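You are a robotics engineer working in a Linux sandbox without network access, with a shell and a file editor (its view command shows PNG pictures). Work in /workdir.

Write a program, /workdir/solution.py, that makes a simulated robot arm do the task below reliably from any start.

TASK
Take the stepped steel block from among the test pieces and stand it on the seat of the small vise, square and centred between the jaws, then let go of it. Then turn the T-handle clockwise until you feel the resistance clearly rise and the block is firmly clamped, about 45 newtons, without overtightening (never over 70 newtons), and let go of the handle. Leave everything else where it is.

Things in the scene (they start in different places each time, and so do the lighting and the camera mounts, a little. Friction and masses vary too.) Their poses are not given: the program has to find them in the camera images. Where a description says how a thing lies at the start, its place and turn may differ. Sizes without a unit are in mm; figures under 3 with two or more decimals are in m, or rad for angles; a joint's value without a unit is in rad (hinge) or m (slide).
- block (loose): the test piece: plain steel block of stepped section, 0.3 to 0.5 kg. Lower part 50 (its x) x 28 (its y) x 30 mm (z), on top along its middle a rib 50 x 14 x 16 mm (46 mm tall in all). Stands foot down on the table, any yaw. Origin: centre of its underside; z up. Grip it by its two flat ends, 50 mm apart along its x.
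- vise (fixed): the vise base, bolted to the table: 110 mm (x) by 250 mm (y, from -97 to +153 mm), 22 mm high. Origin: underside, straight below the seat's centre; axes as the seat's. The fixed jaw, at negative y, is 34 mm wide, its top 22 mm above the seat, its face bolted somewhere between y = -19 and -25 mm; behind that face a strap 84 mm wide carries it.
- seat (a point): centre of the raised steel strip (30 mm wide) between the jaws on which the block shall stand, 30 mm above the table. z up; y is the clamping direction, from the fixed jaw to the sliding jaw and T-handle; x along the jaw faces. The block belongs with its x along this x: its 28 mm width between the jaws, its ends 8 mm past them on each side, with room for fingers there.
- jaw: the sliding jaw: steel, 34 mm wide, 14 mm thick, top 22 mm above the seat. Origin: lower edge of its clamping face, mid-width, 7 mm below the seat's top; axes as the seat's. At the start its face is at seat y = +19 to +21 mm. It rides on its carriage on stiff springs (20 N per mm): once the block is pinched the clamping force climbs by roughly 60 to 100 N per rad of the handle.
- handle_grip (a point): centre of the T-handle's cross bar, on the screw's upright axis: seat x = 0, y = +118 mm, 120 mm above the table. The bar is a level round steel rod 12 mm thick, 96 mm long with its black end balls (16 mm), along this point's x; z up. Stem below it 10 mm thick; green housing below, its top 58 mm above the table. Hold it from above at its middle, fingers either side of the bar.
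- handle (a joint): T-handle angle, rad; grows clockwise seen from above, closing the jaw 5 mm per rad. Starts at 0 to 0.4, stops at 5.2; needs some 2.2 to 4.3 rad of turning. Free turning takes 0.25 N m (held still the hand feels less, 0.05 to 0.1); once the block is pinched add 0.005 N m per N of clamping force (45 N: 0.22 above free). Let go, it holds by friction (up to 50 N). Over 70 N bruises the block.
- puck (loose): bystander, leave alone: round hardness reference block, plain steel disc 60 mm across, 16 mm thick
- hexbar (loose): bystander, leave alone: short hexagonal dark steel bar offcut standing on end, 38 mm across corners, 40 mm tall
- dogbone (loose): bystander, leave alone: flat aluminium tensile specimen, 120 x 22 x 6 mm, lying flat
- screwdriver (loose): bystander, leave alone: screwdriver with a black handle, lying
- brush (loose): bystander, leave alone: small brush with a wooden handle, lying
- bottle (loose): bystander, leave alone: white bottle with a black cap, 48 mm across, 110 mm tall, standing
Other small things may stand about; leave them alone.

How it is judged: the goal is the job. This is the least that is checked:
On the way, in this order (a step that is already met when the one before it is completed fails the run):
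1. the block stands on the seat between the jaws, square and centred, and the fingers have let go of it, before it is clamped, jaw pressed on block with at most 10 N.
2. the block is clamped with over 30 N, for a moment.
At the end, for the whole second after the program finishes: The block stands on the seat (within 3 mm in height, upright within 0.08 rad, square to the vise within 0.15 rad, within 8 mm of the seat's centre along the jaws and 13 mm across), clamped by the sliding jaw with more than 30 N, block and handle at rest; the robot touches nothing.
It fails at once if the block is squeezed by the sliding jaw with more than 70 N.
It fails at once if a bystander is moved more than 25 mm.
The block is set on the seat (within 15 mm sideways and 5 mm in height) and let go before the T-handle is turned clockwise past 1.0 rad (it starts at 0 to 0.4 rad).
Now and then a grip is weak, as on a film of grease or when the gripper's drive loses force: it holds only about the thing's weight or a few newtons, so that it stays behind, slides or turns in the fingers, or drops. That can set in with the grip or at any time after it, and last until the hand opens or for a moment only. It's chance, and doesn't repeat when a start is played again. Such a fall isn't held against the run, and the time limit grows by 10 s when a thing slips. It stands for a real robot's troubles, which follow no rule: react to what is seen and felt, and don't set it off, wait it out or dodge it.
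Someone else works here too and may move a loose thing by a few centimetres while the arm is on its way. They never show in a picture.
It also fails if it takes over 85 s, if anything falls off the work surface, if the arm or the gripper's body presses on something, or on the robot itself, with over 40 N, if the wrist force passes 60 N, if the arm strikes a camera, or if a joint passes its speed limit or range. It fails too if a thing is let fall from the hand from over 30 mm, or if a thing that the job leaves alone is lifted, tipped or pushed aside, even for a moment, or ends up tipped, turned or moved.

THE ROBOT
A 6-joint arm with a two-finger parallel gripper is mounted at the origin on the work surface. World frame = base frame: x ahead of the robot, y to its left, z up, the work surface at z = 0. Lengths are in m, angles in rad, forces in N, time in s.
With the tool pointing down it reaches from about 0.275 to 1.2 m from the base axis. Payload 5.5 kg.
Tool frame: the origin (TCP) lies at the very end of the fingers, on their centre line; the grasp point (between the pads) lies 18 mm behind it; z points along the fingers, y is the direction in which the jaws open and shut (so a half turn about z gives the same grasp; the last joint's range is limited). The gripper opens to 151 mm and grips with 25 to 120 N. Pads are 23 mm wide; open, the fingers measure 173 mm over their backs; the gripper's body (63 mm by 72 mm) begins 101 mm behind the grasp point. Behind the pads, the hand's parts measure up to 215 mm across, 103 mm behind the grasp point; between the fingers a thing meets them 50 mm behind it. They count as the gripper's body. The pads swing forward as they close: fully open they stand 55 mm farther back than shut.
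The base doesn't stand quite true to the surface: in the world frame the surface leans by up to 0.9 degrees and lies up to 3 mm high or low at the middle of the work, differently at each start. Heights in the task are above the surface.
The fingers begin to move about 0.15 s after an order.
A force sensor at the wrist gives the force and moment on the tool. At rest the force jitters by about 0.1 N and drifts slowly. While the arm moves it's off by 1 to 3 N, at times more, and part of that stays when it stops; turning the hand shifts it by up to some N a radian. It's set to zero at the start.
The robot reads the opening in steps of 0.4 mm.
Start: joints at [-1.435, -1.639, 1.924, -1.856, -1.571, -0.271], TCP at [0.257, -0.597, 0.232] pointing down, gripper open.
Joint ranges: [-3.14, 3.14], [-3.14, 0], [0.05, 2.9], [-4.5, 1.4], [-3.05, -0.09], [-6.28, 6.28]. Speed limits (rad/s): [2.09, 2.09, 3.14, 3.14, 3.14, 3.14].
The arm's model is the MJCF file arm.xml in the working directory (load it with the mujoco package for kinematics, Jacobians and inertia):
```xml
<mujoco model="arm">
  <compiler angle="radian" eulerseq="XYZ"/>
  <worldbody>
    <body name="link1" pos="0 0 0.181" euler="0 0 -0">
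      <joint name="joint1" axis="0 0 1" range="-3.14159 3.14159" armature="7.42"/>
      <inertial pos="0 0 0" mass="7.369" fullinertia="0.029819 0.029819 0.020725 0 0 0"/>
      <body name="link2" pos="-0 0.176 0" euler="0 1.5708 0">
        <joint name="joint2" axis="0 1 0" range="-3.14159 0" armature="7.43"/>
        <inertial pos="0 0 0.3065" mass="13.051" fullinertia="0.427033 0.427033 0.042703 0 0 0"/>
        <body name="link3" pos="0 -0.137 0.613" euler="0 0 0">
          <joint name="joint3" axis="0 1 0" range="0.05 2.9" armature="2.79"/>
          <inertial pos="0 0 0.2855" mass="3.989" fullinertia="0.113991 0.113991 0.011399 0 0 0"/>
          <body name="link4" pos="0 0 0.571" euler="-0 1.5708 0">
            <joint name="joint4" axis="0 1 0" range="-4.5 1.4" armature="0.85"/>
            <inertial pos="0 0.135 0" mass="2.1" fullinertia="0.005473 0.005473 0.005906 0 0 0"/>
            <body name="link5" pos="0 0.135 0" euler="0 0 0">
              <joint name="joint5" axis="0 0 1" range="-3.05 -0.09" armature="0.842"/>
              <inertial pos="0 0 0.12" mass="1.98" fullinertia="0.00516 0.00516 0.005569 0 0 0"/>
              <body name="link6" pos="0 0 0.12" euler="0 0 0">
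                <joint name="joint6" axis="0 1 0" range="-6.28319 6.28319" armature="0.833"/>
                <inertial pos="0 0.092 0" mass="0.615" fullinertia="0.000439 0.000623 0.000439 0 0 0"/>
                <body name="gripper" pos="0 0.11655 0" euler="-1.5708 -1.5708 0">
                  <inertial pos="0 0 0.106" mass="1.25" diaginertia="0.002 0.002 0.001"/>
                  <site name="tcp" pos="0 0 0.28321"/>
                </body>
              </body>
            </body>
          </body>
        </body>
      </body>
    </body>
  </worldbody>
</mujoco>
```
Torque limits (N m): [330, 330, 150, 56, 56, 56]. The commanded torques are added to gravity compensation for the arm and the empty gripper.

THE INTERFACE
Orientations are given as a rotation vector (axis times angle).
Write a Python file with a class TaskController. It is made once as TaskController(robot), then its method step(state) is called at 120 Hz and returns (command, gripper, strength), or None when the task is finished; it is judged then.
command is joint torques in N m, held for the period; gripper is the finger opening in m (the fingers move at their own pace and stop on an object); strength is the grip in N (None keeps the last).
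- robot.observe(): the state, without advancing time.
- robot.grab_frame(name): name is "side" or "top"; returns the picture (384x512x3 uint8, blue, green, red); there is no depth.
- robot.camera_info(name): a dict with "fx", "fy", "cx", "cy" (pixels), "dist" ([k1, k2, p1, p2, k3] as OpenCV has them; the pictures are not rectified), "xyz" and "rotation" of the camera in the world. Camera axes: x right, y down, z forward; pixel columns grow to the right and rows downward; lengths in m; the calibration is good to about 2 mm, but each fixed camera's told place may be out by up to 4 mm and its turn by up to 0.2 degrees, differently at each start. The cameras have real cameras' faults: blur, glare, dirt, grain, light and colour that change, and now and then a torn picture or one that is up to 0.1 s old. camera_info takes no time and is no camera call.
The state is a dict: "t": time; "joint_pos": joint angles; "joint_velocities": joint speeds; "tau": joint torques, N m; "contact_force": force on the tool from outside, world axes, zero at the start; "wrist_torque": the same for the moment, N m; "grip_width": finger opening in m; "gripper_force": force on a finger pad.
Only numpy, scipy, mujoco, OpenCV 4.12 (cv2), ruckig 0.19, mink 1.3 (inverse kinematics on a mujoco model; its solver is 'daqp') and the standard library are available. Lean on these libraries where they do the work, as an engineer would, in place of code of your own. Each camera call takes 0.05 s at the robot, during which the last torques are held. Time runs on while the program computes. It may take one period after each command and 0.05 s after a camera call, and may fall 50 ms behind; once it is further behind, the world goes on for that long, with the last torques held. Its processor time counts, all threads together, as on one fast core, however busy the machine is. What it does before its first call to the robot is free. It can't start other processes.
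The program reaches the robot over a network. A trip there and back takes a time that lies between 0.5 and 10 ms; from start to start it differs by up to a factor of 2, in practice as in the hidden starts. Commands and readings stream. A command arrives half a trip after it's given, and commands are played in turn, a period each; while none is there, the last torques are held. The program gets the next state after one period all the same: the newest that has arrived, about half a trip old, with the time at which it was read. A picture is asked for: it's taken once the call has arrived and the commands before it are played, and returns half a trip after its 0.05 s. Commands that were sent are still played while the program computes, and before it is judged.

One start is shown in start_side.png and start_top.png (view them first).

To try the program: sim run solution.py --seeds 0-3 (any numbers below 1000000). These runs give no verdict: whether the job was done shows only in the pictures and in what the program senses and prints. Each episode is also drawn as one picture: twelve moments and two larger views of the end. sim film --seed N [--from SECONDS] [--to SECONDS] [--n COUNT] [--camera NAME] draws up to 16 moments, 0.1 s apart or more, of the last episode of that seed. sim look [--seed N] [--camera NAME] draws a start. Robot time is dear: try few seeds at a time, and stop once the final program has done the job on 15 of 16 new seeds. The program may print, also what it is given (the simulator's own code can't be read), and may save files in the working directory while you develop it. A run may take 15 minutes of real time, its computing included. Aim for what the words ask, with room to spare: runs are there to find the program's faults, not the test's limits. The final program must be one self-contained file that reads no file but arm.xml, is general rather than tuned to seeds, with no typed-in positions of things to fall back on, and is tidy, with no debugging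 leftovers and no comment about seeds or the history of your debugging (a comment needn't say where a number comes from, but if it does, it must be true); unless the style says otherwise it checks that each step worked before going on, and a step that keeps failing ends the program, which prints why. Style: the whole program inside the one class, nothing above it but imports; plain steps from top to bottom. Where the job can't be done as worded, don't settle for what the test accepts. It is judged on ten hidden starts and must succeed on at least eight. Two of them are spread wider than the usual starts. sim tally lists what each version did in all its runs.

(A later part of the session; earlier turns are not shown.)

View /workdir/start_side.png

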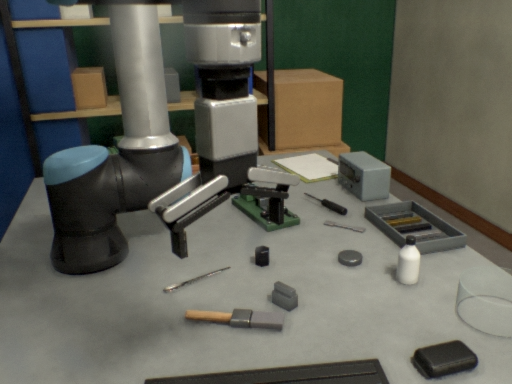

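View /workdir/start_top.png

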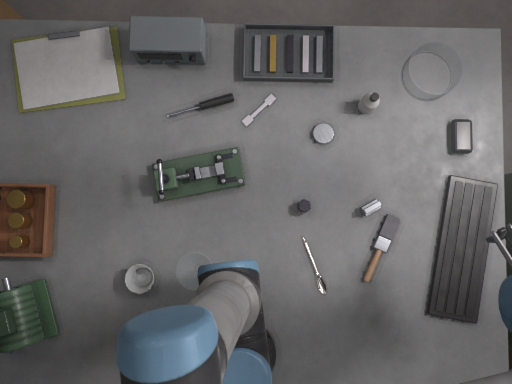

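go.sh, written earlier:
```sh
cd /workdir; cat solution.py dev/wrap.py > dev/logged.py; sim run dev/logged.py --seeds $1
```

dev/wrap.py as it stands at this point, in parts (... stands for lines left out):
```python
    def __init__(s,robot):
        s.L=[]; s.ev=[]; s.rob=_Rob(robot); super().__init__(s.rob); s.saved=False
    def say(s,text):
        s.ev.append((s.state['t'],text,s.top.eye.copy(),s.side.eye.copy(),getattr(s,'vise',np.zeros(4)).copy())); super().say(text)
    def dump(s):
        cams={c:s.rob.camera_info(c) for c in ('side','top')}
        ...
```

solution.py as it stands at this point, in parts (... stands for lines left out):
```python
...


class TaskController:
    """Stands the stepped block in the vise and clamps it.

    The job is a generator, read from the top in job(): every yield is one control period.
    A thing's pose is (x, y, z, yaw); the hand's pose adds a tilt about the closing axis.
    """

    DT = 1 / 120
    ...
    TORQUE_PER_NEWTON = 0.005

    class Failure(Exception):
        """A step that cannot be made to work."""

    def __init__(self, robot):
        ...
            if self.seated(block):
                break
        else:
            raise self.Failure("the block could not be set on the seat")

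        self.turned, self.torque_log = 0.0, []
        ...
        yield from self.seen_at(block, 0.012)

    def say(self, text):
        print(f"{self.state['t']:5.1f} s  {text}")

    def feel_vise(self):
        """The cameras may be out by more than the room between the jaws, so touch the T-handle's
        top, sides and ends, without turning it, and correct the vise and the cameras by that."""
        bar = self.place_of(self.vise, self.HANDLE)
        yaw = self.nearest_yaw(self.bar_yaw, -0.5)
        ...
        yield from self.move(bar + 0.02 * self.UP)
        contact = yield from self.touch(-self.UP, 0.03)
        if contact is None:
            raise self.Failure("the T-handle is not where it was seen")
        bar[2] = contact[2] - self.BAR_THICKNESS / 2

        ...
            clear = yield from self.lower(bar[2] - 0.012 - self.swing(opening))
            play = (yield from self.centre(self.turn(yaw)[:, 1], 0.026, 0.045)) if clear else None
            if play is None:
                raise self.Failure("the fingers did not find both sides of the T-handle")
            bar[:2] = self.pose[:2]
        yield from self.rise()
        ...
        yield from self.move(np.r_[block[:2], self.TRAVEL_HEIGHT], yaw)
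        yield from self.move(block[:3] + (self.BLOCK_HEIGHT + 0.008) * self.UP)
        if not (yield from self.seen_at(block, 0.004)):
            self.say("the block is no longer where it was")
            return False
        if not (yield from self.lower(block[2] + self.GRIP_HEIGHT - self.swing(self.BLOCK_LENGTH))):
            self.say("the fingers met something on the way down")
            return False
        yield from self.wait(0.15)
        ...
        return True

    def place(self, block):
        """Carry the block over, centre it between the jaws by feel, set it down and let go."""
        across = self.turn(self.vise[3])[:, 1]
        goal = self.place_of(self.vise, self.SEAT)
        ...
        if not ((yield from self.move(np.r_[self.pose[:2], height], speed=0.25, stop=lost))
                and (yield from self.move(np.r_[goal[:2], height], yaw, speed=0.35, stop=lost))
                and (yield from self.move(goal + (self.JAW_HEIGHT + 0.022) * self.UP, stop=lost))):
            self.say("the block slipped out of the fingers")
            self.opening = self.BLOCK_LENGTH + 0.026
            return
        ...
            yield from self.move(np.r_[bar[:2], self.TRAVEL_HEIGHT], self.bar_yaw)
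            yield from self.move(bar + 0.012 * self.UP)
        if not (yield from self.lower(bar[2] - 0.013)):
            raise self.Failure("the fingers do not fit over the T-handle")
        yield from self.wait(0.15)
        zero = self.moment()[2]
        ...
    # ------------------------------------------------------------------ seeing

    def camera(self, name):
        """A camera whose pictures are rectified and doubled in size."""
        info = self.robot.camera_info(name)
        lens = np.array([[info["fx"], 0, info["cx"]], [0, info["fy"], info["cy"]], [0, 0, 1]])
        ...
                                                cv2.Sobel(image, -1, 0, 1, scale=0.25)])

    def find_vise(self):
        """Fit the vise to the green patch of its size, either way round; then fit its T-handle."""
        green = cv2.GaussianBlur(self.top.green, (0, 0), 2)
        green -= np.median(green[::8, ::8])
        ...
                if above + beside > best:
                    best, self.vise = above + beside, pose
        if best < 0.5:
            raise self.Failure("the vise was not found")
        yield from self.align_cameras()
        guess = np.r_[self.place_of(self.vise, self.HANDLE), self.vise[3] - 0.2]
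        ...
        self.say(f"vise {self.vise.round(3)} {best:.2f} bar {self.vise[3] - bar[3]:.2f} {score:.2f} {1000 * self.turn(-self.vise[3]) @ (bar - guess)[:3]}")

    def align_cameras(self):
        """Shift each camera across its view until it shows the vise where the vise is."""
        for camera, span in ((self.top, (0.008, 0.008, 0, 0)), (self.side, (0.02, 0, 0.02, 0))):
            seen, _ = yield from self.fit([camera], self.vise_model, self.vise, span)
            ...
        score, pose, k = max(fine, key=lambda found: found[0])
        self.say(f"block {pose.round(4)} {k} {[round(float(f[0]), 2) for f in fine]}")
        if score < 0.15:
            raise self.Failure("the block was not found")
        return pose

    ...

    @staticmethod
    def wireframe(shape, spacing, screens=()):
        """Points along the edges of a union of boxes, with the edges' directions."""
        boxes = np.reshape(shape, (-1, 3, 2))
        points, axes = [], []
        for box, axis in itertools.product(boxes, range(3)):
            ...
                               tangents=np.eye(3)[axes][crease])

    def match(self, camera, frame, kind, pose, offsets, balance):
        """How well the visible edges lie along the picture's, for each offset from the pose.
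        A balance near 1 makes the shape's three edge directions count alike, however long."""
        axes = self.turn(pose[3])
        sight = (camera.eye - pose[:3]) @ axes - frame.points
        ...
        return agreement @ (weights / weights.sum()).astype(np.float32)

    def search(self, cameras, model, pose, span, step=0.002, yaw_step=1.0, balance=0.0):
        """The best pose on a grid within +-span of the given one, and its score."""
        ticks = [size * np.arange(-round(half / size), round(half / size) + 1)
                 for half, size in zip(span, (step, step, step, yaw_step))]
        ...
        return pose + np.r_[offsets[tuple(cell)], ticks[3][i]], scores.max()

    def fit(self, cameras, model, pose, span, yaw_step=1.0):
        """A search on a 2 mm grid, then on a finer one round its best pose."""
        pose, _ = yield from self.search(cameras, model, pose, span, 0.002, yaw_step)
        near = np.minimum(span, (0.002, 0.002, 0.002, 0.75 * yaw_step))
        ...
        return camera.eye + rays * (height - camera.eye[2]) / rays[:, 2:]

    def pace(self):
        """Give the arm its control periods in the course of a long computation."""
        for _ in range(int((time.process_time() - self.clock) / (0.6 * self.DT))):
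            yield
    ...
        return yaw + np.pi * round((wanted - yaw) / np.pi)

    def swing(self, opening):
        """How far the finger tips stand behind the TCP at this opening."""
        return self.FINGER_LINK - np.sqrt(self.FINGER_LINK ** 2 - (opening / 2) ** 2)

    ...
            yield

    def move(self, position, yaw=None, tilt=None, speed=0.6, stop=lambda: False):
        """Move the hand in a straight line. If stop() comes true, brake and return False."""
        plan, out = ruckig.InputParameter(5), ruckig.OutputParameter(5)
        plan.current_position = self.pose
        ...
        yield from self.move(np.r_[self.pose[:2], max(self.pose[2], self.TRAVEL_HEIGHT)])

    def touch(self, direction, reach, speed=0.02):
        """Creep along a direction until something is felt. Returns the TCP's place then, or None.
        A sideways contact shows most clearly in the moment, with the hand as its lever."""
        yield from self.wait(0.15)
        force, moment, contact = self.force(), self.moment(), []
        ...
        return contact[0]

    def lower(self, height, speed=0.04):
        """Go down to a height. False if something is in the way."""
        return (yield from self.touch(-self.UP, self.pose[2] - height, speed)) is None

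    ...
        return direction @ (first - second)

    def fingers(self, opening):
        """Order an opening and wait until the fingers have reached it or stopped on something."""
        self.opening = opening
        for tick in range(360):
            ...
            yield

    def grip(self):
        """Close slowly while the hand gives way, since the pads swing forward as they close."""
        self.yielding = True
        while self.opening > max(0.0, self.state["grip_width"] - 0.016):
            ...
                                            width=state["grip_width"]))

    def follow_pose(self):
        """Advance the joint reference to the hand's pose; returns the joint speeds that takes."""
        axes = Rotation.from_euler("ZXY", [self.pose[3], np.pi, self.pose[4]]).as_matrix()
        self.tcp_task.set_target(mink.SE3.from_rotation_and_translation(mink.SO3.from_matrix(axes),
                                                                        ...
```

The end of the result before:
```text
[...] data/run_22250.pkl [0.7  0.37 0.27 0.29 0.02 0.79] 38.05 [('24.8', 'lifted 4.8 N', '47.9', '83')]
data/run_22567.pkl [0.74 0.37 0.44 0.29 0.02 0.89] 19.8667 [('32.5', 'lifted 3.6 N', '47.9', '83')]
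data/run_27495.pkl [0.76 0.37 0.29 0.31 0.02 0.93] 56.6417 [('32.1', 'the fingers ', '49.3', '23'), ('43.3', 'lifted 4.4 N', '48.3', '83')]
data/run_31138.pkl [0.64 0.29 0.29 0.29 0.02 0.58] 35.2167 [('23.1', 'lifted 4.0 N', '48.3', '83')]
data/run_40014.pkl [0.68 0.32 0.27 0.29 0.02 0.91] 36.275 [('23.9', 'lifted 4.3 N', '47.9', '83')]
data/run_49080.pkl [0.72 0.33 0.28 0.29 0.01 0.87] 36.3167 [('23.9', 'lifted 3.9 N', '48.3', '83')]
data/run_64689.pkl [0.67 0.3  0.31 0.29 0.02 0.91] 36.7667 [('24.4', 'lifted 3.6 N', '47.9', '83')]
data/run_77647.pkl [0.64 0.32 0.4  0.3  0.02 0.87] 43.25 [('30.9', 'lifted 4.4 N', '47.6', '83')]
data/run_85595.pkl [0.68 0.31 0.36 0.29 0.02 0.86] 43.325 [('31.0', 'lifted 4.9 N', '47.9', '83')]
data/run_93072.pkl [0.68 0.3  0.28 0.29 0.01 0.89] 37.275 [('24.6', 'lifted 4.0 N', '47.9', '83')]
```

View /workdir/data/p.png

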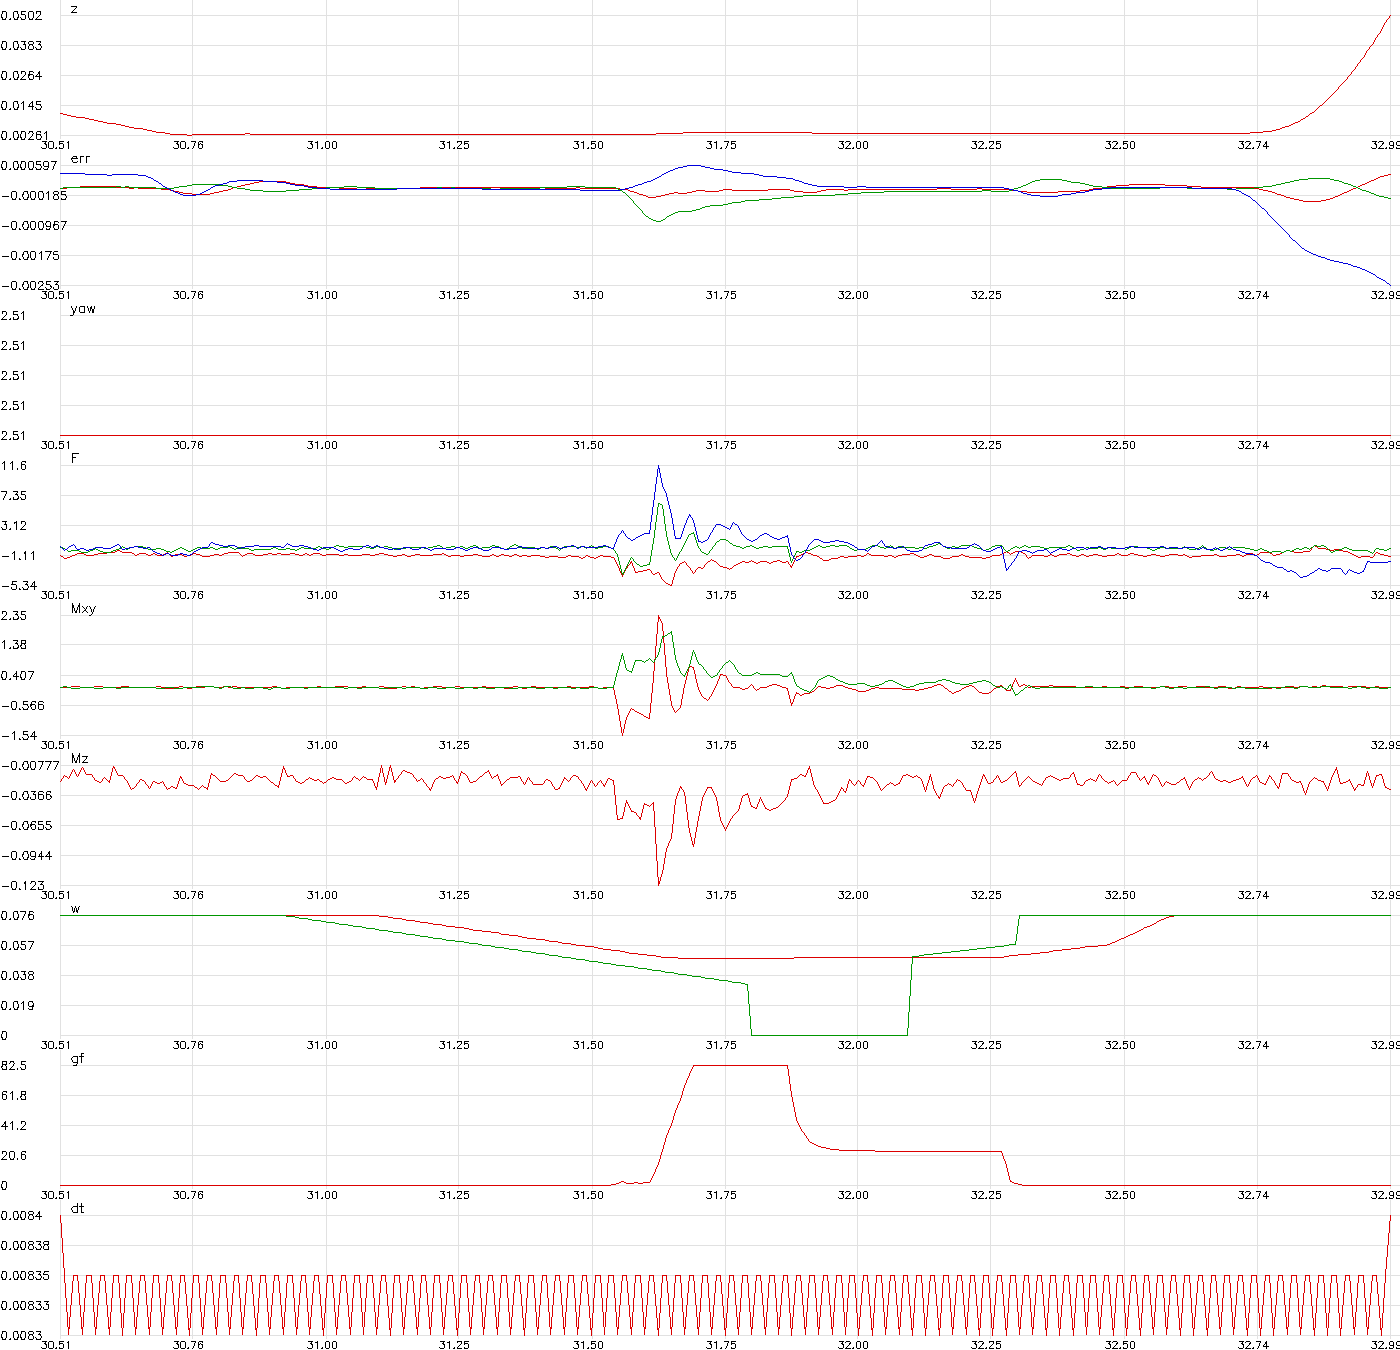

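```bash
cd /workdir; cat > solution.py <<'E'
import itertools
import time
from collections import deque
from types import SimpleNamespace

import cv2
import mink
import mujoco
import numpy as np
import ruckig
from scipy import ndimage
from scipy.spatial.transform import Rotation


class TaskController:
    """Stands the stepped block in the vise and clamps it.

    The steps are generators, run in turn by job(); every yield is one control period.
    A thing's pose is (x, y, z, yaw); the hand's pose adds a tilt about its closing axis.
    """

    # The arm and hand.
    DT = 1 / 120
    KP = np.array([4000.0, 4000.0, 1700.0, 450.0, 450.0, 400.0])
    KD = np.array([280.0, 280.0, 105.0, 25.0, 25.0, 25.0])
    KI = 2 * KP
    JOINT_SPEEDS = 0.85 * np.array([2.09, 2.09, 3.14, 3.14, 3.14, 3.14])
    UP = np.array([0.0, 0.0, 1.0])
    LOOK_FROM = np.array([0.32, -0.56, 0.47])   # here the arm is out of both cameras' way
    TRAVEL_HEIGHT = 0.19
    CARRY_HEIGHT = 0.13                         # of the block's underside; clears the bottle
    FINGER_LINK = 0.0793                        # pads on such a link swing back 55 mm at 151 mm
    GRIP_FORCE = 80.0
    GRIP_HEIGHT = 0.012                         # finger tips above the block's underside
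    FINGER_ROOM = 0.022                         # opening beyond the size of what is to be gripped

    # The things. Shapes are lists of boxes (x from, x to, y from, y to, z from, z to) in mm.
    BLOCK_SHAPES = {"foot": [(-25, 25, -14, 14, 0, 30), (-25, 25, -7, 7, 30, 46)],
                    "side": [(-25, 25, -23, 7, 0, 28), (-25, 25, 7, 23, 7, 21)],
                    "end": [(-14, 14, -23, 7, 0, 50), (-7, 7, 7, 23, 0, 50)]}
    GREEN_SHAPE = [(-55, 55, -97, 153, 0, 22), (-29, 29, 90, 146, 22, 58)]
    STEEL_SHAPE = [(-17, 17, 20, 34, 22, 52), (-17, 17, -44, -22, 22, 52),
                   (-15, 15, -22, 20, 22, 30), (-5, 5, 113, 123, 58, 114)]
    JAWS_ABOUT_SEAT = [(-17, 17, -44, -20, -8, 22), (-17, 17, 20, 34, -8, 22)]
    BAR_SHAPE = [(-40, 40, -6, 6, -1, 1), (-47, -33, -7, 7, -1, 1), (33, 47, -7, 7, -1, 1)]
    SEAT = np.array([0.0, 0.0, 0.030])          # in the vise's frame
    HANDLE = np.array([0.0, 0.118, 0.120])
    BLOCK_LENGTH, BLOCK_WIDTH, BLOCK_HEIGHT = 0.050, 0.028, 0.046
    BAR_LENGTH, BAR_THICKNESS = 0.096, 0.012
    JAW_HEIGHT = 0.022
    CLAMP_FORCE = 45.0
    FREE_TORQUE, TORQUE_PER_NEWTON = 0.25, 0.005
    TURN_SPEED = 0.7

    class Failure(Exception):
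        """A step that cannot be made to work."""

    def __init__(self, robot):
        cv2.setNumThreads(1)
        self.model = mujoco.MjModel.from_xml_path("arm.xml")
        self.data = mujoco.MjData(self.model)
        self.reference = mink.Configuration(self.model)
        self.tcp_task = mink.FrameTask("tcp", "site", position_cost=1.0, orientation_cost=0.5)
        speeds = {self.model.joint(i).name: speed for i, speed in enumerate(self.JOINT_SPEEDS)}
        self.limits = [mink.ConfigurationLimit(self.model), mink.VelocityLimit(self.model, speeds)]

        self.block_frames = {rest: self.wireframe(shape, 5) for rest, shape in self.BLOCK_SHAPES.items()}
        self.seated_model = [(self.wireframe(self.BLOCK_SHAPES["foot"], 4, self.JAWS_ABOUT_SEAT), "grey")]
        self.bar_model = [(self.wireframe(self.BAR_SHAPE, 5), "grey")]
        self.vise_model = [(self.wireframe(self.GREEN_SHAPE, 8), "green"),
                           (self.wireframe(self.GREEN_SHAPE + self.STEEL_SHAPE, 7), "grey")]
        self.vise = self.bar_yaw = self.empty_seat_score = None
        self.turned, self.torque_log = 0.0, []

        self.robot = robot
        self.top, self.side = self.camera("top"), self.camera("side")
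        self.history = deque(maxlen=12)
        self.sense(robot.observe())
        axes = self.data.site("tcp").xmat.reshape(3, 3)
        self.pose = np.r_[self.tcp, np.arctan2(axes[1, 0], axes[0, 0]), 0.0]
        self.reference.update(self.state["joint_pos"])
        self.follow_pose()
        self.velocity, self.holding_torque = np.zeros(6), np.zeros(6)
        self.opening = self.state["grip_width"]
        self.coasting = self.yielding = False
        self.clock = time.process_time()
        self.script = self.job()

    def step(self, state):
        self.clock = time.process_time()
        self.sense(state)
        try:
            next(self.script)
        except StopIteration:
            return None
        except self.Failure as failure:
            self.say(f"stopped: {failure}")
            return None
        return self.torques(), self.opening, self.GRIP_FORCE

    def say(self, text):
        print(f"{self.state['t']:5.1f} s  {text}")

    # ------------------------------------------------------------------ the job

    def job(self):
        # Find the vise.
        yield from self.look()
        yield from self.find_vise()
        yield from self.feel_vise()
        _, self.empty_seat_score = yield from self.fit_on_seat()

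        # Put the block on the seat, and look whether it stands there.
        block, rest = yield from self.find_block()
        for _ in range(5):
            if rest != "foot":
                yield from self.stand_up(block, rest)
            elif (yield from self.pick(block)):
                yield from self.place()
            last_place = self.pose[:2].copy()
            yield from self.look()
            block, rest = yield from self.find_block(last_place)
            if rest == "foot" and self.seated(block, 0.008):
                break
        else:
            raise self.Failure("the block could not be set on the seat")

        # Clamp it.
        yield from self.reach_handle()
        for _ in range(4):
            if (yield from self.tighten()):
                break
        else:
            raise self.Failure("the grip on the T-handle keeps giving way")
        yield from self.rise()

        # Look at the result, if there is time.
        if self.state["t"] < 77:
            yield from self.look()
            block, _ = yield from self.fit_on_seat()
            if not self.seated(block, 0.013):
                raise self.Failure("the clamped block does not seem to stand true")
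        self.say("done")

    def feel_vise(self):
        """The cameras may be out by more than the room between the jaws, so touch the T-handle's
        top, sides and ends, without turning it, and correct the vise and the cameras by that."""
        bar = self.place_of(self.vise, self.HANDLE)
        yaw = self.nearest(self.bar_yaw, -0.5)
        self.opening = 0.0
        yield from self.move(bar + 0.05 * self.UP, yaw)
        yield from self.fingers(0.0)
        yield from self.move(bar + 0.02 * self.UP)
        contact = yield from self.touch(-self.UP, 0.03)
        if contact is None:
            raise self.Failure("the T-handle is not where it was seen")
        bar[2] = contact[2] - self.BAR_THICKNESS / 2

        for yaw, size in ((yaw, self.BAR_THICKNESS), (yaw + np.pi / 2, self.BAR_LENGTH)):
            opening = size + 0.030
            yield from self.move(bar + 0.013 * self.UP)
            self.opening = opening
            yield from self.move(bar + (0.013 - 0.8 * self.swing(opening)) * self.UP, yaw)
            yield from self.fingers(opening)
            if not ((yield from self.lower(bar[2] - 0.012 - self.swing(opening)))
                    and (yield from self.centre(self.turn(yaw)[:, 1], 0.025, 0.048))):
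                raise self.Failure("the fingers did not find both sides of the T-handle")
            bar[:2] = self.pose[:2]
        yield from self.rise()

        correction = bar - self.place_of(self.vise, self.HANDLE)
        self.vise[:3] += correction
        for camera in (self.top, self.side):
            camera.eye = camera.eye + correction
        yield from self.align_cameras()
        self.say(f"felt the vise {np.round(1000 * correction, 1)} mm from where it was seen")

    def pick(self, block):
        """Grip the block by its ends and lift it. False if that did not work; the hand is then empty."""
        self.opening = self.BLOCK_LENGTH + self.FINGER_ROOM
        yaw = self.nearest(block[3] + np.pi / 2, self.nearest(self.vise[3] + np.pi / 2, 1.5))
        yield from self.move(np.r_[block[:2], self.TRAVEL_HEIGHT], yaw)
        yield from self.move(block[:3] + (self.BLOCK_HEIGHT + 0.008) * self.UP)
        if not (yield from self.still_at(block)):
            self.say("the block is no longer where it was")
            return False

        height = block[2] + self.GRIP_HEIGHT - self.swing(self.BLOCK_LENGTH)
        if not (yield from self.lower(height)):
            self.say("the fingers met something on the way down")
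            return False
        for _ in range(3):
            yield from self.wait(0.15)
            empty = self.force()
            yield from self.grip()
            if self.firm_on(self.BLOCK_LENGTH):
                yield from self.move(np.r_[self.pose[:2], height + 0.008], speed=0.05)
                yield from self.wait(0.2)
                weight = (empty - self.force())[2]
                if weight > 2.0 and (yield from self.move(
                        np.r_[self.pose[:2], height + self.CARRY_HEIGHT], speed=0.25,
                        stop=lambda: not self.firm_on(self.BLOCK_LENGTH))):
                    self.say(f"lifted the block, {weight:.1f} N")
                    return True
            self.say("the grip on the block is not good")
            if not self.closed_on(self.BLOCK_LENGTH):
                yield from self.release(self.BLOCK_LENGTH)
                return False
            yield from self.set_down(height, self.BLOCK_LENGTH)
            if not (yield from self.lower(height)):
                return False
        return False

    def place(self):
        """Carry the block over, centre it between the jaws by feel, set it down and let go."""
        start = self.pose.copy()
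        across = self.turn(self.vise[3])[:, 1]
        goal = self.place_of(self.vise, self.SEAT)
        goal[2] += self.GRIP_HEIGHT - self.swing(self.BLOCK_LENGTH)
        yaw = self.nearest(self.vise[3] + np.pi / 2, start[3])

        def lost():
            return not self.closed_on(self.BLOCK_LENGTH)

        if (yield from self.move(np.r_[goal[:2], start[2]], yaw, speed=0.35, stop=lost)):
            yield from self.move(goal + (self.JAW_HEIGHT + 0.015) * self.UP, speed=0.25, stop=lost)

        # If it lands on a jaw, try to either side. A stop felt sideways is a jaw's face: it is in.
        for shift in (-0.006, 0.012, -0.018, 0.024, -0.012):
            if lost() or (yield from self.lower(goal[2] + 0.008, 0.025)) or lost():
                break
            self.say("the block met something above the seat")
            yield from self.move(self.pose[:3] + 0.002 * self.UP)
            if (yield from self.touch(np.sign(shift) * across, abs(shift))) is not None:
                break
        else:
            self.say("the block does not go between the jaws; taking it back")
            yield from self.move(np.r_[self.pose[:2], start[2]], speed=0.25)
            yield from self.move(start[:3], start[3], speed=0.35, stop=lost)
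            goal = self.pose[:3] - self.CARRY_HEIGHT * self.UP
            across = None

        if across is not None and self.firm_on(self.BLOCK_LENGTH):
            if not (yield from self.centre(across, 0.004, 0.02)):
                self.say("the jaws were not both felt")
        if lost():
            self.say("the block slipped out of the fingers")
            yield from self.fingers(self.BLOCK_LENGTH + self.FINGER_ROOM)
        else:
            yield from self.set_down(goal[2], self.BLOCK_LENGTH)

    def stand_up(self, block, rest):
        """Turn a fallen block past its balance and let it settle on its foot.
        In these rests its rib points along its y, and it is gripped along its x."""
        self.say(f"the block lies on its {rest}; standing it up")
        size = self.BLOCK_LENGTH if rest == "side" else self.BLOCK_WIDTH
        yaw, tilt = self.nearest(block[3] + np.pi / 2, 0.5, 2 * np.pi), -0.35
        forward = self.turn(yaw) @ (np.sin(tilt), 0, -np.cos(tilt))
        goal = self.place_of(block, (0, -0.007, self.GRIP_HEIGHT)) + self.swing(size) * forward
        self.opening = size + self.FINGER_ROOM
        yield from self.move(np.r_[goal[:2], self.TRAVEL_HEIGHT], yaw, tilt)
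        yield from self.move(goal - 0.05 * forward)
        if (yield from self.touch(forward, 0.05, 0.04)) is not None:
            return
        yield from self.grip()
        if not self.firm_on(size):
            yield from self.release(size)
            return

        # The hand leans over sideways to the arm, away from the vise.
        bearing = np.arctan2(block[1], block[0])
        away = 1 if bearing > np.arctan2(self.vise[1], self.vise[0]) else -1
        yaw = self.nearest(bearing - 1.3 * away, yaw, 2 * np.pi)
        yield from self.move(goal + 0.035 * self.UP, speed=0.15)
        yield from self.move(self.pose[:3], yaw, 0.9)
        yield from self.set_down(goal[2] + 0.006, size)

    def seated(self, block, across):
        """Whether the block's pose is square on the seat, and at most so far off across the jaws."""
        offset = self.turn(-self.vise[3]) @ (block[:3] - self.place_of(self.vise, self.SEAT))
        skew = self.nearest(block[3] - self.vise[3], 0.0)
        if np.linalg.norm(offset) < 0.025:
            self.say(f"the block is seen {np.round(1000 * offset, 1)} mm and {skew:.2f} rad off the seat")
        return np.all(abs(offset) < (0.005, across, 0.01)) and abs(skew) < 0.13

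    def reach_handle(self):
        """Bring the open fingers down either side of the bar, the wrist wound back for the whole turn."""
        bar = self.place_of(self.vise, self.HANDLE)
        self.opening = self.BAR_THICKNESS + self.FINGER_ROOM
        yield from self.move(np.r_[bar[:2], self.TRAVEL_HEIGHT], self.nearest(self.bar_yaw, 0.9))
        yield from self.move(bar + 0.012 * self.UP)
        if not (yield from self.lower(bar[2] - 0.013)):
            raise self.Failure("the fingers do not fit over the T-handle")

    def tighten(self):
        """Grip the bar, turn until the torque has risen by what the clamping force takes, let go.
        False if the grip gave way before that."""
        yield from self.wait(0.15)
        zero = self.moment()[2]
        yield from self.grip()
        self.yielding = True
        width, speed, clamp, tight = self.state["grip_width"], 0.0, 0.0, False
        while speed >= 0:
            # The rise is over in less than 0.8 rad, so what lies further back is free turning.
            torque = self.moment()[2] - zero
            free = [past for angle, past in self.torque_log if 0.8 < self.turned - angle < 1.3]
            rise = torque - (np.median(free) if len(free) > 20 else self.FREE_TORQUE)
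            clamp = max(clamp, rise / self.TORQUE_PER_NEWTON)
            tight = clamp > self.CLAMP_FORCE - 2        # braking adds the rest
            firm = (self.state["gripper_force"] > self.GRIP_FORCE / 2
                    and self.state["grip_width"] < width + 0.002)
            if speed == self.TURN_SPEED:
                self.torque_log.append((self.turned, torque))
            self.turned += speed * self.DT
            self.pose[3] -= speed * self.DT
            if firm and not tight and self.turned < 4.7:
                speed = min(self.TURN_SPEED, speed + 3 * self.DT)
            else:
                speed -= 10 * self.DT
            yield
        yield from self.wait(0.1)
        yield from self.release(self.BAR_THICKNESS)

        if tight and self.turned < 1.6:
            raise self.Failure("the T-handle went stiff before the jaw could have reached the block")
        if not tight and self.turned >= 4.7:
            raise self.Failure("the jaw has closed without meeting the block")
        self.say(f"turned {self.turned:.2f} rad, " +
                 (f"clamping with about {clamp:.0f} N" if tight else "then the grip gave way"))
        return tight

    # ------------------------------------------------------------------ seeing

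    def camera(self, name):
        """A camera whose pictures are rectified and doubled in size."""
        info = self.robot.camera_info(name)
        lens = np.array([[info["fx"], 0, info["cx"]], [0, info["fy"], info["cy"]], [0, 0, 1]])
        doubled = np.array([[2, 0, 0.5], [0, 2, 0.5], [0, 0, 1]]) @ lens
        maps = cv2.initUndistortRectifyMap(lens, np.array(info["dist"]), None, doubled,
                                           (1024, 768), cv2.CV_16SC2)
        matrix = doubled @ Rotation.from_rotvec(info["rotation"]).as_matrix().T
        return SimpleNamespace(name=name, maps=maps, matrix=matrix, eye=np.array(info["xyz"]),
                               green=None, edges={})

    def look(self):
        yield from self.rise()
        yield from self.move(self.LOOK_FROM, tilt=0.0)
        yield from self.photograph(self.top)
        yield from self.photograph(self.side)

    def photograph(self, camera):
        """Renew a camera's edge maps, from the median of three pictures in case one is torn."""
        frames = []
        for _ in range(3):
            yield from self.wait(0.1)
            self.coasting = True
            yield
            frames.append(self.robot.grab_frame(camera.name))
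            self.coasting = False
            self.clock = time.process_time()
        yield from self.wait(0.05)
        a, b, c = frames
        median = np.maximum(np.minimum(a, b), np.minimum(np.maximum(a, b), c))
        blue, green, red = cv2.split(np.log(median.astype(np.float32) + 12))
        grey, camera.green = (
            cv2.remap(image, *camera.maps, cv2.INTER_CUBIC, borderMode=cv2.BORDER_REPLICATE)
            for image in ((blue + green + red) / 3, green - (blue + red) / 2))
        for kind, image, blur in (("grey", grey, 0.8), ("coarse", grey, 1.8), ("green", camera.green, 1.5)):
            yield from self.pace()
            image = cv2.GaussianBlur(image, (0, 0), blur)
            camera.edges[kind] = cv2.merge([cv2.Sobel(image, -1, 1, 0, scale=0.25),
                                            cv2.Sobel(image, -1, 0, 1, scale=0.25)])

    def find_vise(self):
        """Fit the vise to the green patch of its size, either way round; then fit its T-handle."""
        green = cv2.GaussianBlur(self.top.green, (0, 0), 2)
        green -= np.median(green[::8, ::8])
        patches = []
        for level in (0.02, 0.03, 0.045, 0.065, 0.09, 0.13):
            mask = (green > level).astype(np.uint8)
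            for outline in cv2.findContours(mask, cv2.RETR_LIST, cv2.CHAIN_APPROX_SIMPLE)[0]:
                if len(outline) > 30:
                    points = self.unproject(self.top, outline[:, 0], 0.022)[:, :2]
                    centre, size, angle = cv2.minAreaRect(1000 * points.astype(np.float32))
                    misfit = abs(min(size) - 110) + abs(max(size) - 250)
                    yaw = np.radians(angle + 90 * (size[0] > size[1]))
                    patches.append((misfit, np.r_[centre, 0] / 1000, yaw))
            yield from self.pace()

        best = 0.0
        for _, centre, yaw in sorted(patches, key=lambda patch: patch[0])[:3]:
            for yaw in (yaw, yaw + np.pi):
                guess = np.r_[centre - 0.028 * self.turn(yaw)[:, 1], yaw]
                pose, above = yield from self.fit([self.top], self.vise_model, guess,
                                                  (0.014, 0.014, 0, 0.06), 0.02)
                _, beside = yield from self.search([self.side], self.vise_model, pose, (0.02, 0, 0.02, 0))
                if above + beside > best:
                    best, self.vise = above + beside, pose
        if best < 0.5:
            raise self.Failure("the vise was not found")
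        yield from self.align_cameras()

        guess = np.r_[self.place_of(self.vise, self.HANDLE), self.vise[3] - 0.2]
        bar, _ = yield from self.fit([self.top, self.side], self.bar_model, guess,
                                     (0.004, 0.004, 0.004, 0.25), 0.05)
        self.bar_yaw = bar[3]

    def align_cameras(self):
        """Shift each camera across its view until it shows the vise where the vise is."""
        for camera, span in ((self.top, (0.008, 0.008, 0, 0)), (self.side, (0.02, 0, 0.02, 0))):
            seen, _ = yield from self.fit([camera], self.vise_model, self.vise, span)
            camera.eye = camera.eye + (self.vise - seen)[:3]

    def fit_on_seat(self):
        """The best pose for a block between the jaws, and its score."""
        seat = np.r_[self.place_of(self.vise, self.SEAT), self.vise[3]]
        return (yield from self.fit([self.top, self.side], self.seated_model, seat,
                                    (0.014, 0.012, 0.002, 0.3), 0.1))

    def find_block(self, last_place=None):
        """The block's pose and what it rests on. Once the hand has been at it, it is looked for
        on the seat and then round the hand's last place, where it may also have fallen over."""
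        if last_place is not None:
            pose, score = yield from self.fit_on_seat()
            if score > self.empty_seat_score + 0.1:
                return pose, "foot"
        spots = yield from self.small_things()
        rests = ["foot"]
        if last_place is not None:
            spots = spots[np.linalg.norm(spots[:, :2] - last_place, axis=1) < 0.16][:8]
            rests += ["side", "end"]

        cameras, found = [self.top, self.side], []
        for rest in rests:
            frame, rough = self.block_frames[rest], []
            span = (0.016, 0.016, 0.004, np.pi / 2 if rest == "foot" else np.pi)
            for spot in spots[:30]:
                pose, score = yield from self.search(cameras, [(frame, "coarse")], np.r_[spot, 0], span,
                                                     0.004, np.pi / 12, balance=0.7)
                rough.append((score - 0.4 * self.clutter(frame, pose), pose))
            for _, pose in sorted(rough, key=lambda entry: -entry[0])[:3 if rest == "foot" else 2]:
                pose[2] = self.vise[2]
                pose, _ = yield from self.fit(cameras, [(frame, "grey")], pose,
                                              (0.014, 0.014, 0.010, 0.36), 0.09)
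                _, score = yield from self.search(cameras, [(frame, "grey")], pose, (0.004, 0, 0, 0),
                                                  balance=0.7)
                found.append((score - 0.4 * self.clutter(frame, pose), pose, rest))
            if found and max(entry[0] for entry in found) > 0.27:
                break
        score, pose, rest = max(found, key=lambda entry: entry[0], default=(0, None, None))
        if score < 0.17:
            raise self.Failure("the block was not found")
        self.say(f"found the block at {np.round(pose, 3)}, score {score:.2f}")
        return pose, rest

    def small_things(self):
        """Places on the table, within reach, where both cameras show a small thing; clearest first."""
        grid = np.mgrid[0.1:1.0:0.004, -0.7:0.7:0.004, 0:1][..., 0].transpose(1, 2, 0)
        grid[..., 2] = self.vise[2]
        maps = []
        for camera in (self.top, self.side):
            slope = cv2.magnitude(*cv2.split(camera.edges["grey"]))
            busy = cv2.GaussianBlur(slope / (slope + 0.05), (0, 0), 1.5)
            pixels = self.project(camera, grid + self.BLOCK_HEIGHT / 2 * self.UP).astype(np.float32)
            maps.append(cv2.GaussianBlur(cv2.remap(busy, pixels, None, cv2.INTER_LINEAR), (0, 0), 3))
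            yield from self.pace()
        above, beside = maps
        clearness = (above - cv2.GaussianBlur(above, (0, 0), 8.5)) * np.sqrt(beside)
        peaks = (clearness == ndimage.maximum_filter(clearness, 9)) & (clearness > 0)
        peaks &= np.hypot(grid[..., 0], grid[..., 1]) > 0.275
        local = (grid - self.vise[:3]) @ self.turn(self.vise[3])
        peaks &= (abs(local[..., 0]) > 0.055) | (abs(local[..., 1] - 0.028) > 0.125)
        return grid[peaks][np.argsort(-clearness[peaks])]

    def still_at(self, block):
        """Whether the side camera, which sees under the hand, shows the block as it did before."""
        model = [(self.block_frames["foot"], "grey")]
        before, old = yield from self.fit([self.side], model, block, (0.006, 0, 0.004, 0))
        yield from self.photograph(self.side)
        now, new = yield from self.fit([self.side], model, before, (0.012, 0, 0.012, 0))
        return new > 0.55 * old and np.linalg.norm(now - before) < 0.004

    def clutter(self, frame, pose):
        """How busy the pictures are in a ring just outside a shape's outline, from 0 to 1."""
        points = frame.points @ self.turn(pose[3]).T + pose[:3]
        angles = np.arange(0, 2 * np.pi, 0.1)
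        rays = np.c_[np.cos(angles), np.sin(angles)]
        slopes = []
        for camera in (self.top, self.side):
            pixels = self.project(camera, points)
            centre = pixels.mean(0)
            radii = ((pixels - centre) @ rays.T).max(0) + np.array([[6], [8], [10]])
            ring = (centre + rays * radii[..., None]).astype(np.float32)
            slopes.append(cv2.remap(camera.edges["grey"], ring, None, cv2.INTER_LINEAR))
        slope = np.linalg.norm(slopes, axis=-1)
        return np.mean(slope / (slope + 0.03))

    @staticmethod
    def wireframe(shape, spacing, screens=()):
        """Points along the edges of a union of boxes, with the edges' directions.
        Screens are further boxes that only hide it."""
        boxes = np.reshape(shape, (-1, 3, 2))
        points, axes = [], []
        for box, axis in itertools.product(boxes, range(3)):
            count = max(1, round(np.ptp(box[axis]) / spacing))
            ticks = list(box)
            ticks[axis] = np.linspace(*box[axis], 2 * count + 1)[1::2]
            points += itertools.product(*ticks)
            axes += [axis] * 4 * count
        points = np.array(points)
        octants = points[:, None, None] + np.array(list(itertools.product((-0.1, 0.1), repeat=3)))[:, None]
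        solid = ((octants > boxes[..., 0]) & (octants < boxes[..., 1])).all(-1).any(-1).sum(-1)
        crease = np.isin(solid, (2, 6))
        return SimpleNamespace(boxes=np.reshape([*shape, *screens], (-1, 3, 2)) / 1000,
                               points=points[crease] / 1000, tangents=np.eye(3)[axes][crease])

    def match(self, camera, frame, kind, pose, offsets, balance):
        """How well the visible edges lie along the picture's, for each offset from the pose.
        A balance near 1 makes the shape's three edge directions count alike, however long."""
        axes = self.turn(pose[3])
        sight = (camera.eye - pose[:3]) @ axes - frame.points
        hits = (frame.boxes + (2e-5, -2e-5) - frame.points[:, None, :, None]) / sight[:, None, :, None]
        enter, leave = hits.min(-1).max(-1), hits.max(-1).min(-1)
        visible = ~((enter < leave) & (leave > 0)).any(1)
        points, tangents = frame.points[visible] @ axes.T + pose[:3], frame.tangents[visible]

        pixels = self.project(camera, points)
        along = self.project(camera, points + 0.001 * tangents @ axes.T) - pixels
        length = np.linalg.norm(along, axis=1)
        weights = length / (tangents @ (length @ tangents)) ** balance
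        u, v = (along.T / length).astype(np.float32)
        shifts = self.project(camera, pose[:3] + offsets) - self.project(camera, pose[:3])
        samples = pixels.astype(np.float32) + shifts.astype(np.float32)[:, None]
        du, dv = cv2.split(cv2.remap(camera.edges[kind], samples, None, cv2.INTER_LINEAR))
        agreement = (abs(du * v - dv * u) - abs(du * u + dv * v)) / (cv2.magnitude(du, dv) + 0.02)
        return agreement @ (weights / weights.sum()).astype(np.float32)

    def search(self, cameras, model, pose, span, step=0.002, yaw_step=1.0, balance=0.0):
        """The best pose on a grid within +-span of the given one, and its score."""
        ticks = [size * np.arange(-round(half / size), round(half / size) + 1)
                 for half, size in zip(span, (step, step, step, yaw_step))]
        offsets = np.stack(np.meshgrid(*ticks[:3], indexing="ij"), -1)
        scores = np.zeros((len(ticks[3]),) + offsets.shape[:3])
        slack = -(5 * step * np.arange(-2, 3).reshape(-1, 1, 1)) ** 2 * 100
        for (i, yaw), camera, (frame, kind) in itertools.product(enumerate(ticks[3]), cameras, model):
            score = self.match(camera, frame, kind, pose + (0, 0, 0, yaw), offsets.reshape(-1, 3), balance)
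            score = score.reshape(offsets.shape[:3])
            if len(cameras) > 1 and camera is self.side:
                # At a small cost, the two views may disagree by a few mm from side to side.
                score = ndimage.grey_dilation(score, structure=slack, mode="nearest")
            scores[i] += score / (len(cameras) * len(model))
            yield from self.pace()
        i, *cell = np.unravel_index(scores.argmax(), scores.shape)
        return pose + np.r_[offsets[tuple(cell)], ticks[3][i]], scores.max()

    def fit(self, cameras, model, pose, span, yaw_step=1.0):
        """A search on a 2 mm grid, then on a finer one round its best pose."""
        pose, _ = yield from self.search(cameras, model, pose, span, 0.002, yaw_step)
        near = np.minimum(span, (0.002, 0.002, 0.002, 0.75 * yaw_step))
        return (yield from self.search(cameras, model, pose, near, 0.0005, yaw_step / 4))

    @staticmethod
    def project(camera, points):
        rays = (points - camera.eye) @ camera.matrix.T
        return rays[..., :2] / rays[..., 2:]

    @staticmethod
    def unproject(camera, pixels, height):
        rays = np.c_[pixels, np.ones(len(pixels))] @ np.linalg.inv(camera.matrix).T
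        return camera.eye + rays * (height - camera.eye[2]) / rays[:, 2:]

    def pace(self):
        """Give the arm its control periods in the course of a long computation."""
        for _ in range(int((time.process_time() - self.clock) / (0.6 * self.DT))):
            yield

    # ------------------------------------------------------------------ geometry

    @staticmethod
    def turn(yaw):
        c, s = np.cos(yaw), np.sin(yaw)
        return np.array([[c, -s, 0], [s, c, 0], [0, 0, 1]])

    def place_of(self, pose, point):
        return pose[:3] + self.turn(pose[3]) @ point

    @staticmethod
    def nearest(yaw, wanted, period=np.pi):
        """Of the yaws that come to the same, the one nearest the wanted one."""
        return yaw + period * round((wanted - yaw) / period)

    def swing(self, opening):
        """How far the finger tips stand behind the TCP at this opening."""
        return self.FINGER_LINK - np.sqrt(self.FINGER_LINK ** 2 - (opening / 2) ** 2)

    # ------------------------------------------------------------------ moving and feeling

    def wait(self, seconds):
        for _ in range(round(seconds / self.DT)):
            yield

    def move(self, position, yaw=None, tilt=None, speed=0.55, stop=lambda: False):
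        """Move the hand in a straight line. If stop() comes true, brake and return False."""
        plan, out = ruckig.InputParameter(5), ruckig.OutputParameter(5)
        plan.current_position = self.pose
        plan.target_position = [*position, self.pose[3] if yaw is None else yaw,
                                self.pose[4] if tilt is None else tilt]
        plan.max_velocity = [speed] * 3 + [1.5, 0.8]
        plan.max_acceleration = [min(1.5, 12 * speed)] * 3 + [6.0, 2.5]
        plan.max_jerk = [12.0] * 3 + [40.0, 20.0]
        plan.synchronization = ruckig.Synchronization.Phase
        planner, result, arrived = ruckig.Ruckig(5, self.DT), ruckig.Result.Working, True
        while result == ruckig.Result.Working:
            if arrived and stop():
                arrived = False
                plan.control_interface = ruckig.ControlInterface.Velocity
                plan.max_acceleration = [2.0] * 3 + [6.0, 2.5]
                plan.max_jerk = [80.0] * 5
            result = planner.update(plan, out)
            out.pass_to_input(plan)
            self.pose = np.array(out.new_position)
            yield
        return arrived

    def rise(self):
        yield from self.move(np.r_[self.pose[:2], max(self.pose[2], self.TRAVEL_HEIGHT)])

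    def touch(self, direction, reach, speed=0.02):
        """Creep along a direction until something is felt. Returns the TCP's place then, or None.
        A sideways contact shows most clearly in the moment, with the hand as its lever."""
        yield from self.wait(0.15)
        force, moment, contact = self.force(), self.moment(), []

        def felt():
            if ((force - self.force(2)) @ direction > 3.0
                    or (self.moment(2) - moment) @ np.cross(self.UP, direction) > 0.5):
                contact.append(self.history[-2].tcp)
            return bool(contact)

        yield from self.move(self.pose[:3] + reach * direction, speed=speed, stop=felt)
        if not contact:
            return None
        yield from self.move(contact[0] - 0.0005 * direction, speed=0.05)
        return contact[0]

    def lower(self, height, speed=0.04):
        """Go down to a height. False if something is in the way."""
        return (yield from self.touch(-self.UP, self.pose[2] - height, speed)) is None

    def centre(self, direction, least, most):
        """Feel for a stop on either side and go midway, given the least and most play between them.
        Without two stops, go back and return False."""
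        start, second = self.pose[:3].copy(), None
        first = yield from self.touch(direction, most - least / 2, 0.025)
        if first is not None:
            yield from self.move(self.pose[:3] - least * direction, speed=0.08)
            second = yield from self.touch(-direction, most - least, 0.025)
        shift = 0.0 if second is None else direction @ ((first + second) / 2 - start)
        yield from self.move(start + shift * direction, speed=0.08)
        return second is not None

    def set_down(self, height, size):
        """Lower what is held until it stands, with the hand at about this height, and let go."""
        if self.pose[2] > height + 0.045:
            yield from self.move(np.r_[self.pose[:2], height + 0.04], speed=0.2)
        if self.pose[2] < height + 0.012 or (yield from self.lower(height + 0.008, 0.025)):
            yield from self.lower(height - 0.008, 0.012)
        yield from self.release(size)

    def fingers(self, opening):
        """Order an opening and wait until the fingers have reached it or stopped on something."""
        self.opening = opening
        for tick in range(360):
            widths = [reading.width for reading in self.history]
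            if np.ptp(widths) < 0.0005 and (tick > 42 or abs(widths[-1] - opening) < 0.001):
                return
            yield

    def grip(self):
        """Close slowly while the hand gives way, since the pads swing forward as they close."""
        self.yielding = True
        while self.opening > max(0.0, self.state["grip_width"] - 0.016):
            self.opening = max(0.0, self.opening - 0.05 * self.DT)
            yield
        self.opening = 0.0
        yield from self.wait(0.3)
        self.yielding = False

    def release(self, size):
        """Ease the grip, then open clear of a thing of this size."""
        self.opening = self.state["grip_width"]
        for _ in range(24):
            self.opening += 0.04 * self.DT
            yield
        yield from self.fingers(max(self.opening, size + self.FINGER_ROOM))
        self.yielding = False

    def closed_on(self, size):
        """Whether the fingers stand at this size, less what the pads give."""
        return -0.005 < self.state["grip_width"] - size < 0.003

    def firm_on(self, size):
        return self.closed_on(size) and self.state["gripper_force"] > self.GRIP_FORCE / 2

    def force(self, count=12):
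        return np.mean([reading.force for reading in self.history][-count:], axis=0)

    def moment(self, count=12):
        return np.mean([reading.moment for reading in self.history][-count:], axis=0)

    # ------------------------------------------------------------------ control

    def sense(self, state):
        self.state = state
        self.data.qpos[:] = state["joint_pos"]
        mujoco.mj_forward(self.model, self.data)
        self.tcp = self.data.site("tcp").xpos.copy()
        self.history.append(SimpleNamespace(
            tcp=self.tcp, force=np.array(state["contact_force"]),
            moment=np.array(state["wrist_torque"]), width=state["grip_width"]))

    def follow_pose(self):
        """Advance the joint reference to the hand's pose; returns the joint speeds that takes."""
        axes = Rotation.from_euler("ZXY", [self.pose[3], np.pi, self.pose[4]]).as_matrix()
        self.tcp_task.set_target(
            mink.SE3.from_rotation_and_translation(mink.SO3.from_matrix(axes), self.pose[:3]))
        velocity = mink.solve_ik(self.reference, [self.tcp_task], self.DT, "daqp", 1e-9, limits=self.limits)
        self.reference.integrate_inplace(velocity, self.DT)
        return velocity

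    def torques(self):
        """Joint PID with inertia feed-forward. When yielding, the hand's place gives way to forces.
        When coasting, only the steady torque is sent, since a camera call freezes the command."""
        error = self.reference.q - self.state["joint_pos"]
        if self.yielding:
            self.pose[:3] += 5 * self.DT * (self.tcp - self.pose[:3])
        else:
            self.holding_torque += self.KI * error * self.DT
        velocity = self.follow_pose()
        inertial = np.zeros(6)
        if not self.yielding:
            mujoco.mj_mulM(self.model, self.data, inertial, (velocity - self.velocity) / self.DT)
        self.velocity = velocity
        if self.coasting:
            return self.holding_torque.copy()
        return (self.holding_torque + inertial + self.KP * error
                + self.KD * (velocity - self.state["joint_velocities"]))
E
sed -i "s/getattr(s,'vise',np.zeros(4)).copy()/np.array(s.vise)/" dev/wrap.py
cat >> dev/wrap.py <<'E'
    def fit_on_seat(s):
        r=yield from super().fit_on_seat(); print('        seat score %.2f'%r[1]); return r
    def centre(s,d,a,b):
        p=s.pose[:3].copy(); r=yield from super().centre(d,a,b); print('        centre shift %.1f'%(1000*d@(s.pose[:3]-p)),r); return r
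E
cat > dev/tip.py <<'E'

_Logged=TaskController
class TaskController(_Logged):
    """Lays the block over first, to exercise stand_up."""
    laid=False
    def pick(s,block):
        if s.laid: return (yield from super().pick(block))
        s.laid=True
        size,yaw=(0.05,block[3]+np.pi/2) if MODE=='side' else (0.028,block[3])
        yaw=s.nearest(yaw,1.0); s.opening=size+.06
        yield from s.move(np.r_[block[:2],.19],yaw); yield from s.move(block[:3]+[0,0,.07]); yield from s.look()
        block,_=yield from s.find_block(block[:2]); s.opening=size+.022
        yield from s.move(np.r_[block[:2],.19],yaw,-.35); yield from s.move(block[:3]+[0,0,.012],speed=.15); yield from s.grip()
        yield from s.move(block[:3]+[0,0,.05]); b=np.arctan2(block[1],block[0])
        yield from s.move(s.pose[:3],s.nearest(b+1.3,yaw,2*np.pi),.85); yield from s.move(s.pose[:3],None,.85)
        yield from s.lower(0.0,.025); yield from s.release(size); yield from s.rise(); s.say('LAID'); return False
E
bash dev/go.sh 4,12,13 | grep -v drawn
```

```text
seed 4: ran (53.15 s)
  peaks (forces smoothed over 0.04 s; joint_speed as a share of its limit): {'wrist_N': 9.07, 'joint_speed': 0.74}
  printed:
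            centre shift 3.4 True
            centre shift -1.4 True
     17.1 s  felt the vise [2.5 2.6 0.8] mm from where it was seen
            seat score 0.29
     19.1 s  found the block at [ 0.488 -0.364  0.    -0.524], score 0.27
     26.0 s  lifted the block, 4.1 N
            centre shift 1.4 True
            seat score 0.49
     37.3 s  the block is seen [0.8 0.8 2. ] mm and 0.00 rad off the seat
     48.0 s  turned 3.68 rad, clamping with about 44 N
            seat score 0.48
     51.9 s  the block is seen [ 0.6 -6.2 -3.5] mm and 0.00 rad off the seat
     51.9 s  done
    tag 08084
seed 12: ran (52.98 s)
  peaks (forces smoothed over 0.04 s; joint_speed as a share of its limit): {'wrist_N': 9.86, 'joint_speed': 0.78}
  printed:
            centre shift -2.0 True
            centre shift 3.1 True
     17.4 s  felt the vise [-3.6 -0.9 -1.7] mm from where it was seen
            seat score 0.23
     19.5 s  found the block at [ 0.5   -0.091  0.002  1.548], score 0.32
     26.1 s  lifted the block, 4.7 N
            centre shift -2.5 True
            seat score 0.49
     36.6 s  the block is seen [-2.5 -2.2  0.5] mm and 0.00 rad off the seat
     47.7 s  turned 3.89 rad, clamping with about 45 N
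            seat score 0.46
     51.7 s  the block is seen [-3.3 -8.7 -1.5] mm and 0.08 rad off the seat
     51.7 s  done
    tag 65864
seed 13: ran (60.03 s)
  peaks (forces smoothed over 0.04 s; joint_speed as a share of its limit): {'wrist_N': 8.46, 'joint_speed': 0.78}; upsets: ['block was moved 32 mm at 20.2 s']
  printed:
            centre shift -2.8 True
            centre shift 1.6 True
     17.2 s  felt the vise [-1.9 -2.7  1.2] mm from where it was seen
            seat score 0.24
     19.3 s  found the block at [ 0.597 -0.233 -0.002  0.718], score 0.32
     22.1 s  the block is no longer where it was
            seat score 0.25
     26.2 s  found the block at [ 0.579 -0.26  -0.001  0.718], score 0.29
     32.5 s  lifted the block, 3.5 N
            centre shift -2.2 True
            seat score 0.55
     43.6 s  the block is seen [ 3.4 -2.7 -4. ] mm and -0.03 rad off the seat
     54.8 s  turned 3.99 rad, clamping with about 44 N
            seat score 0.48
     58.7 s  the block is seen [ -0.1 -12.    0. ] mm and -0.03 rad off the seat
     58.7 s  done
    tag 56768
3 run
```

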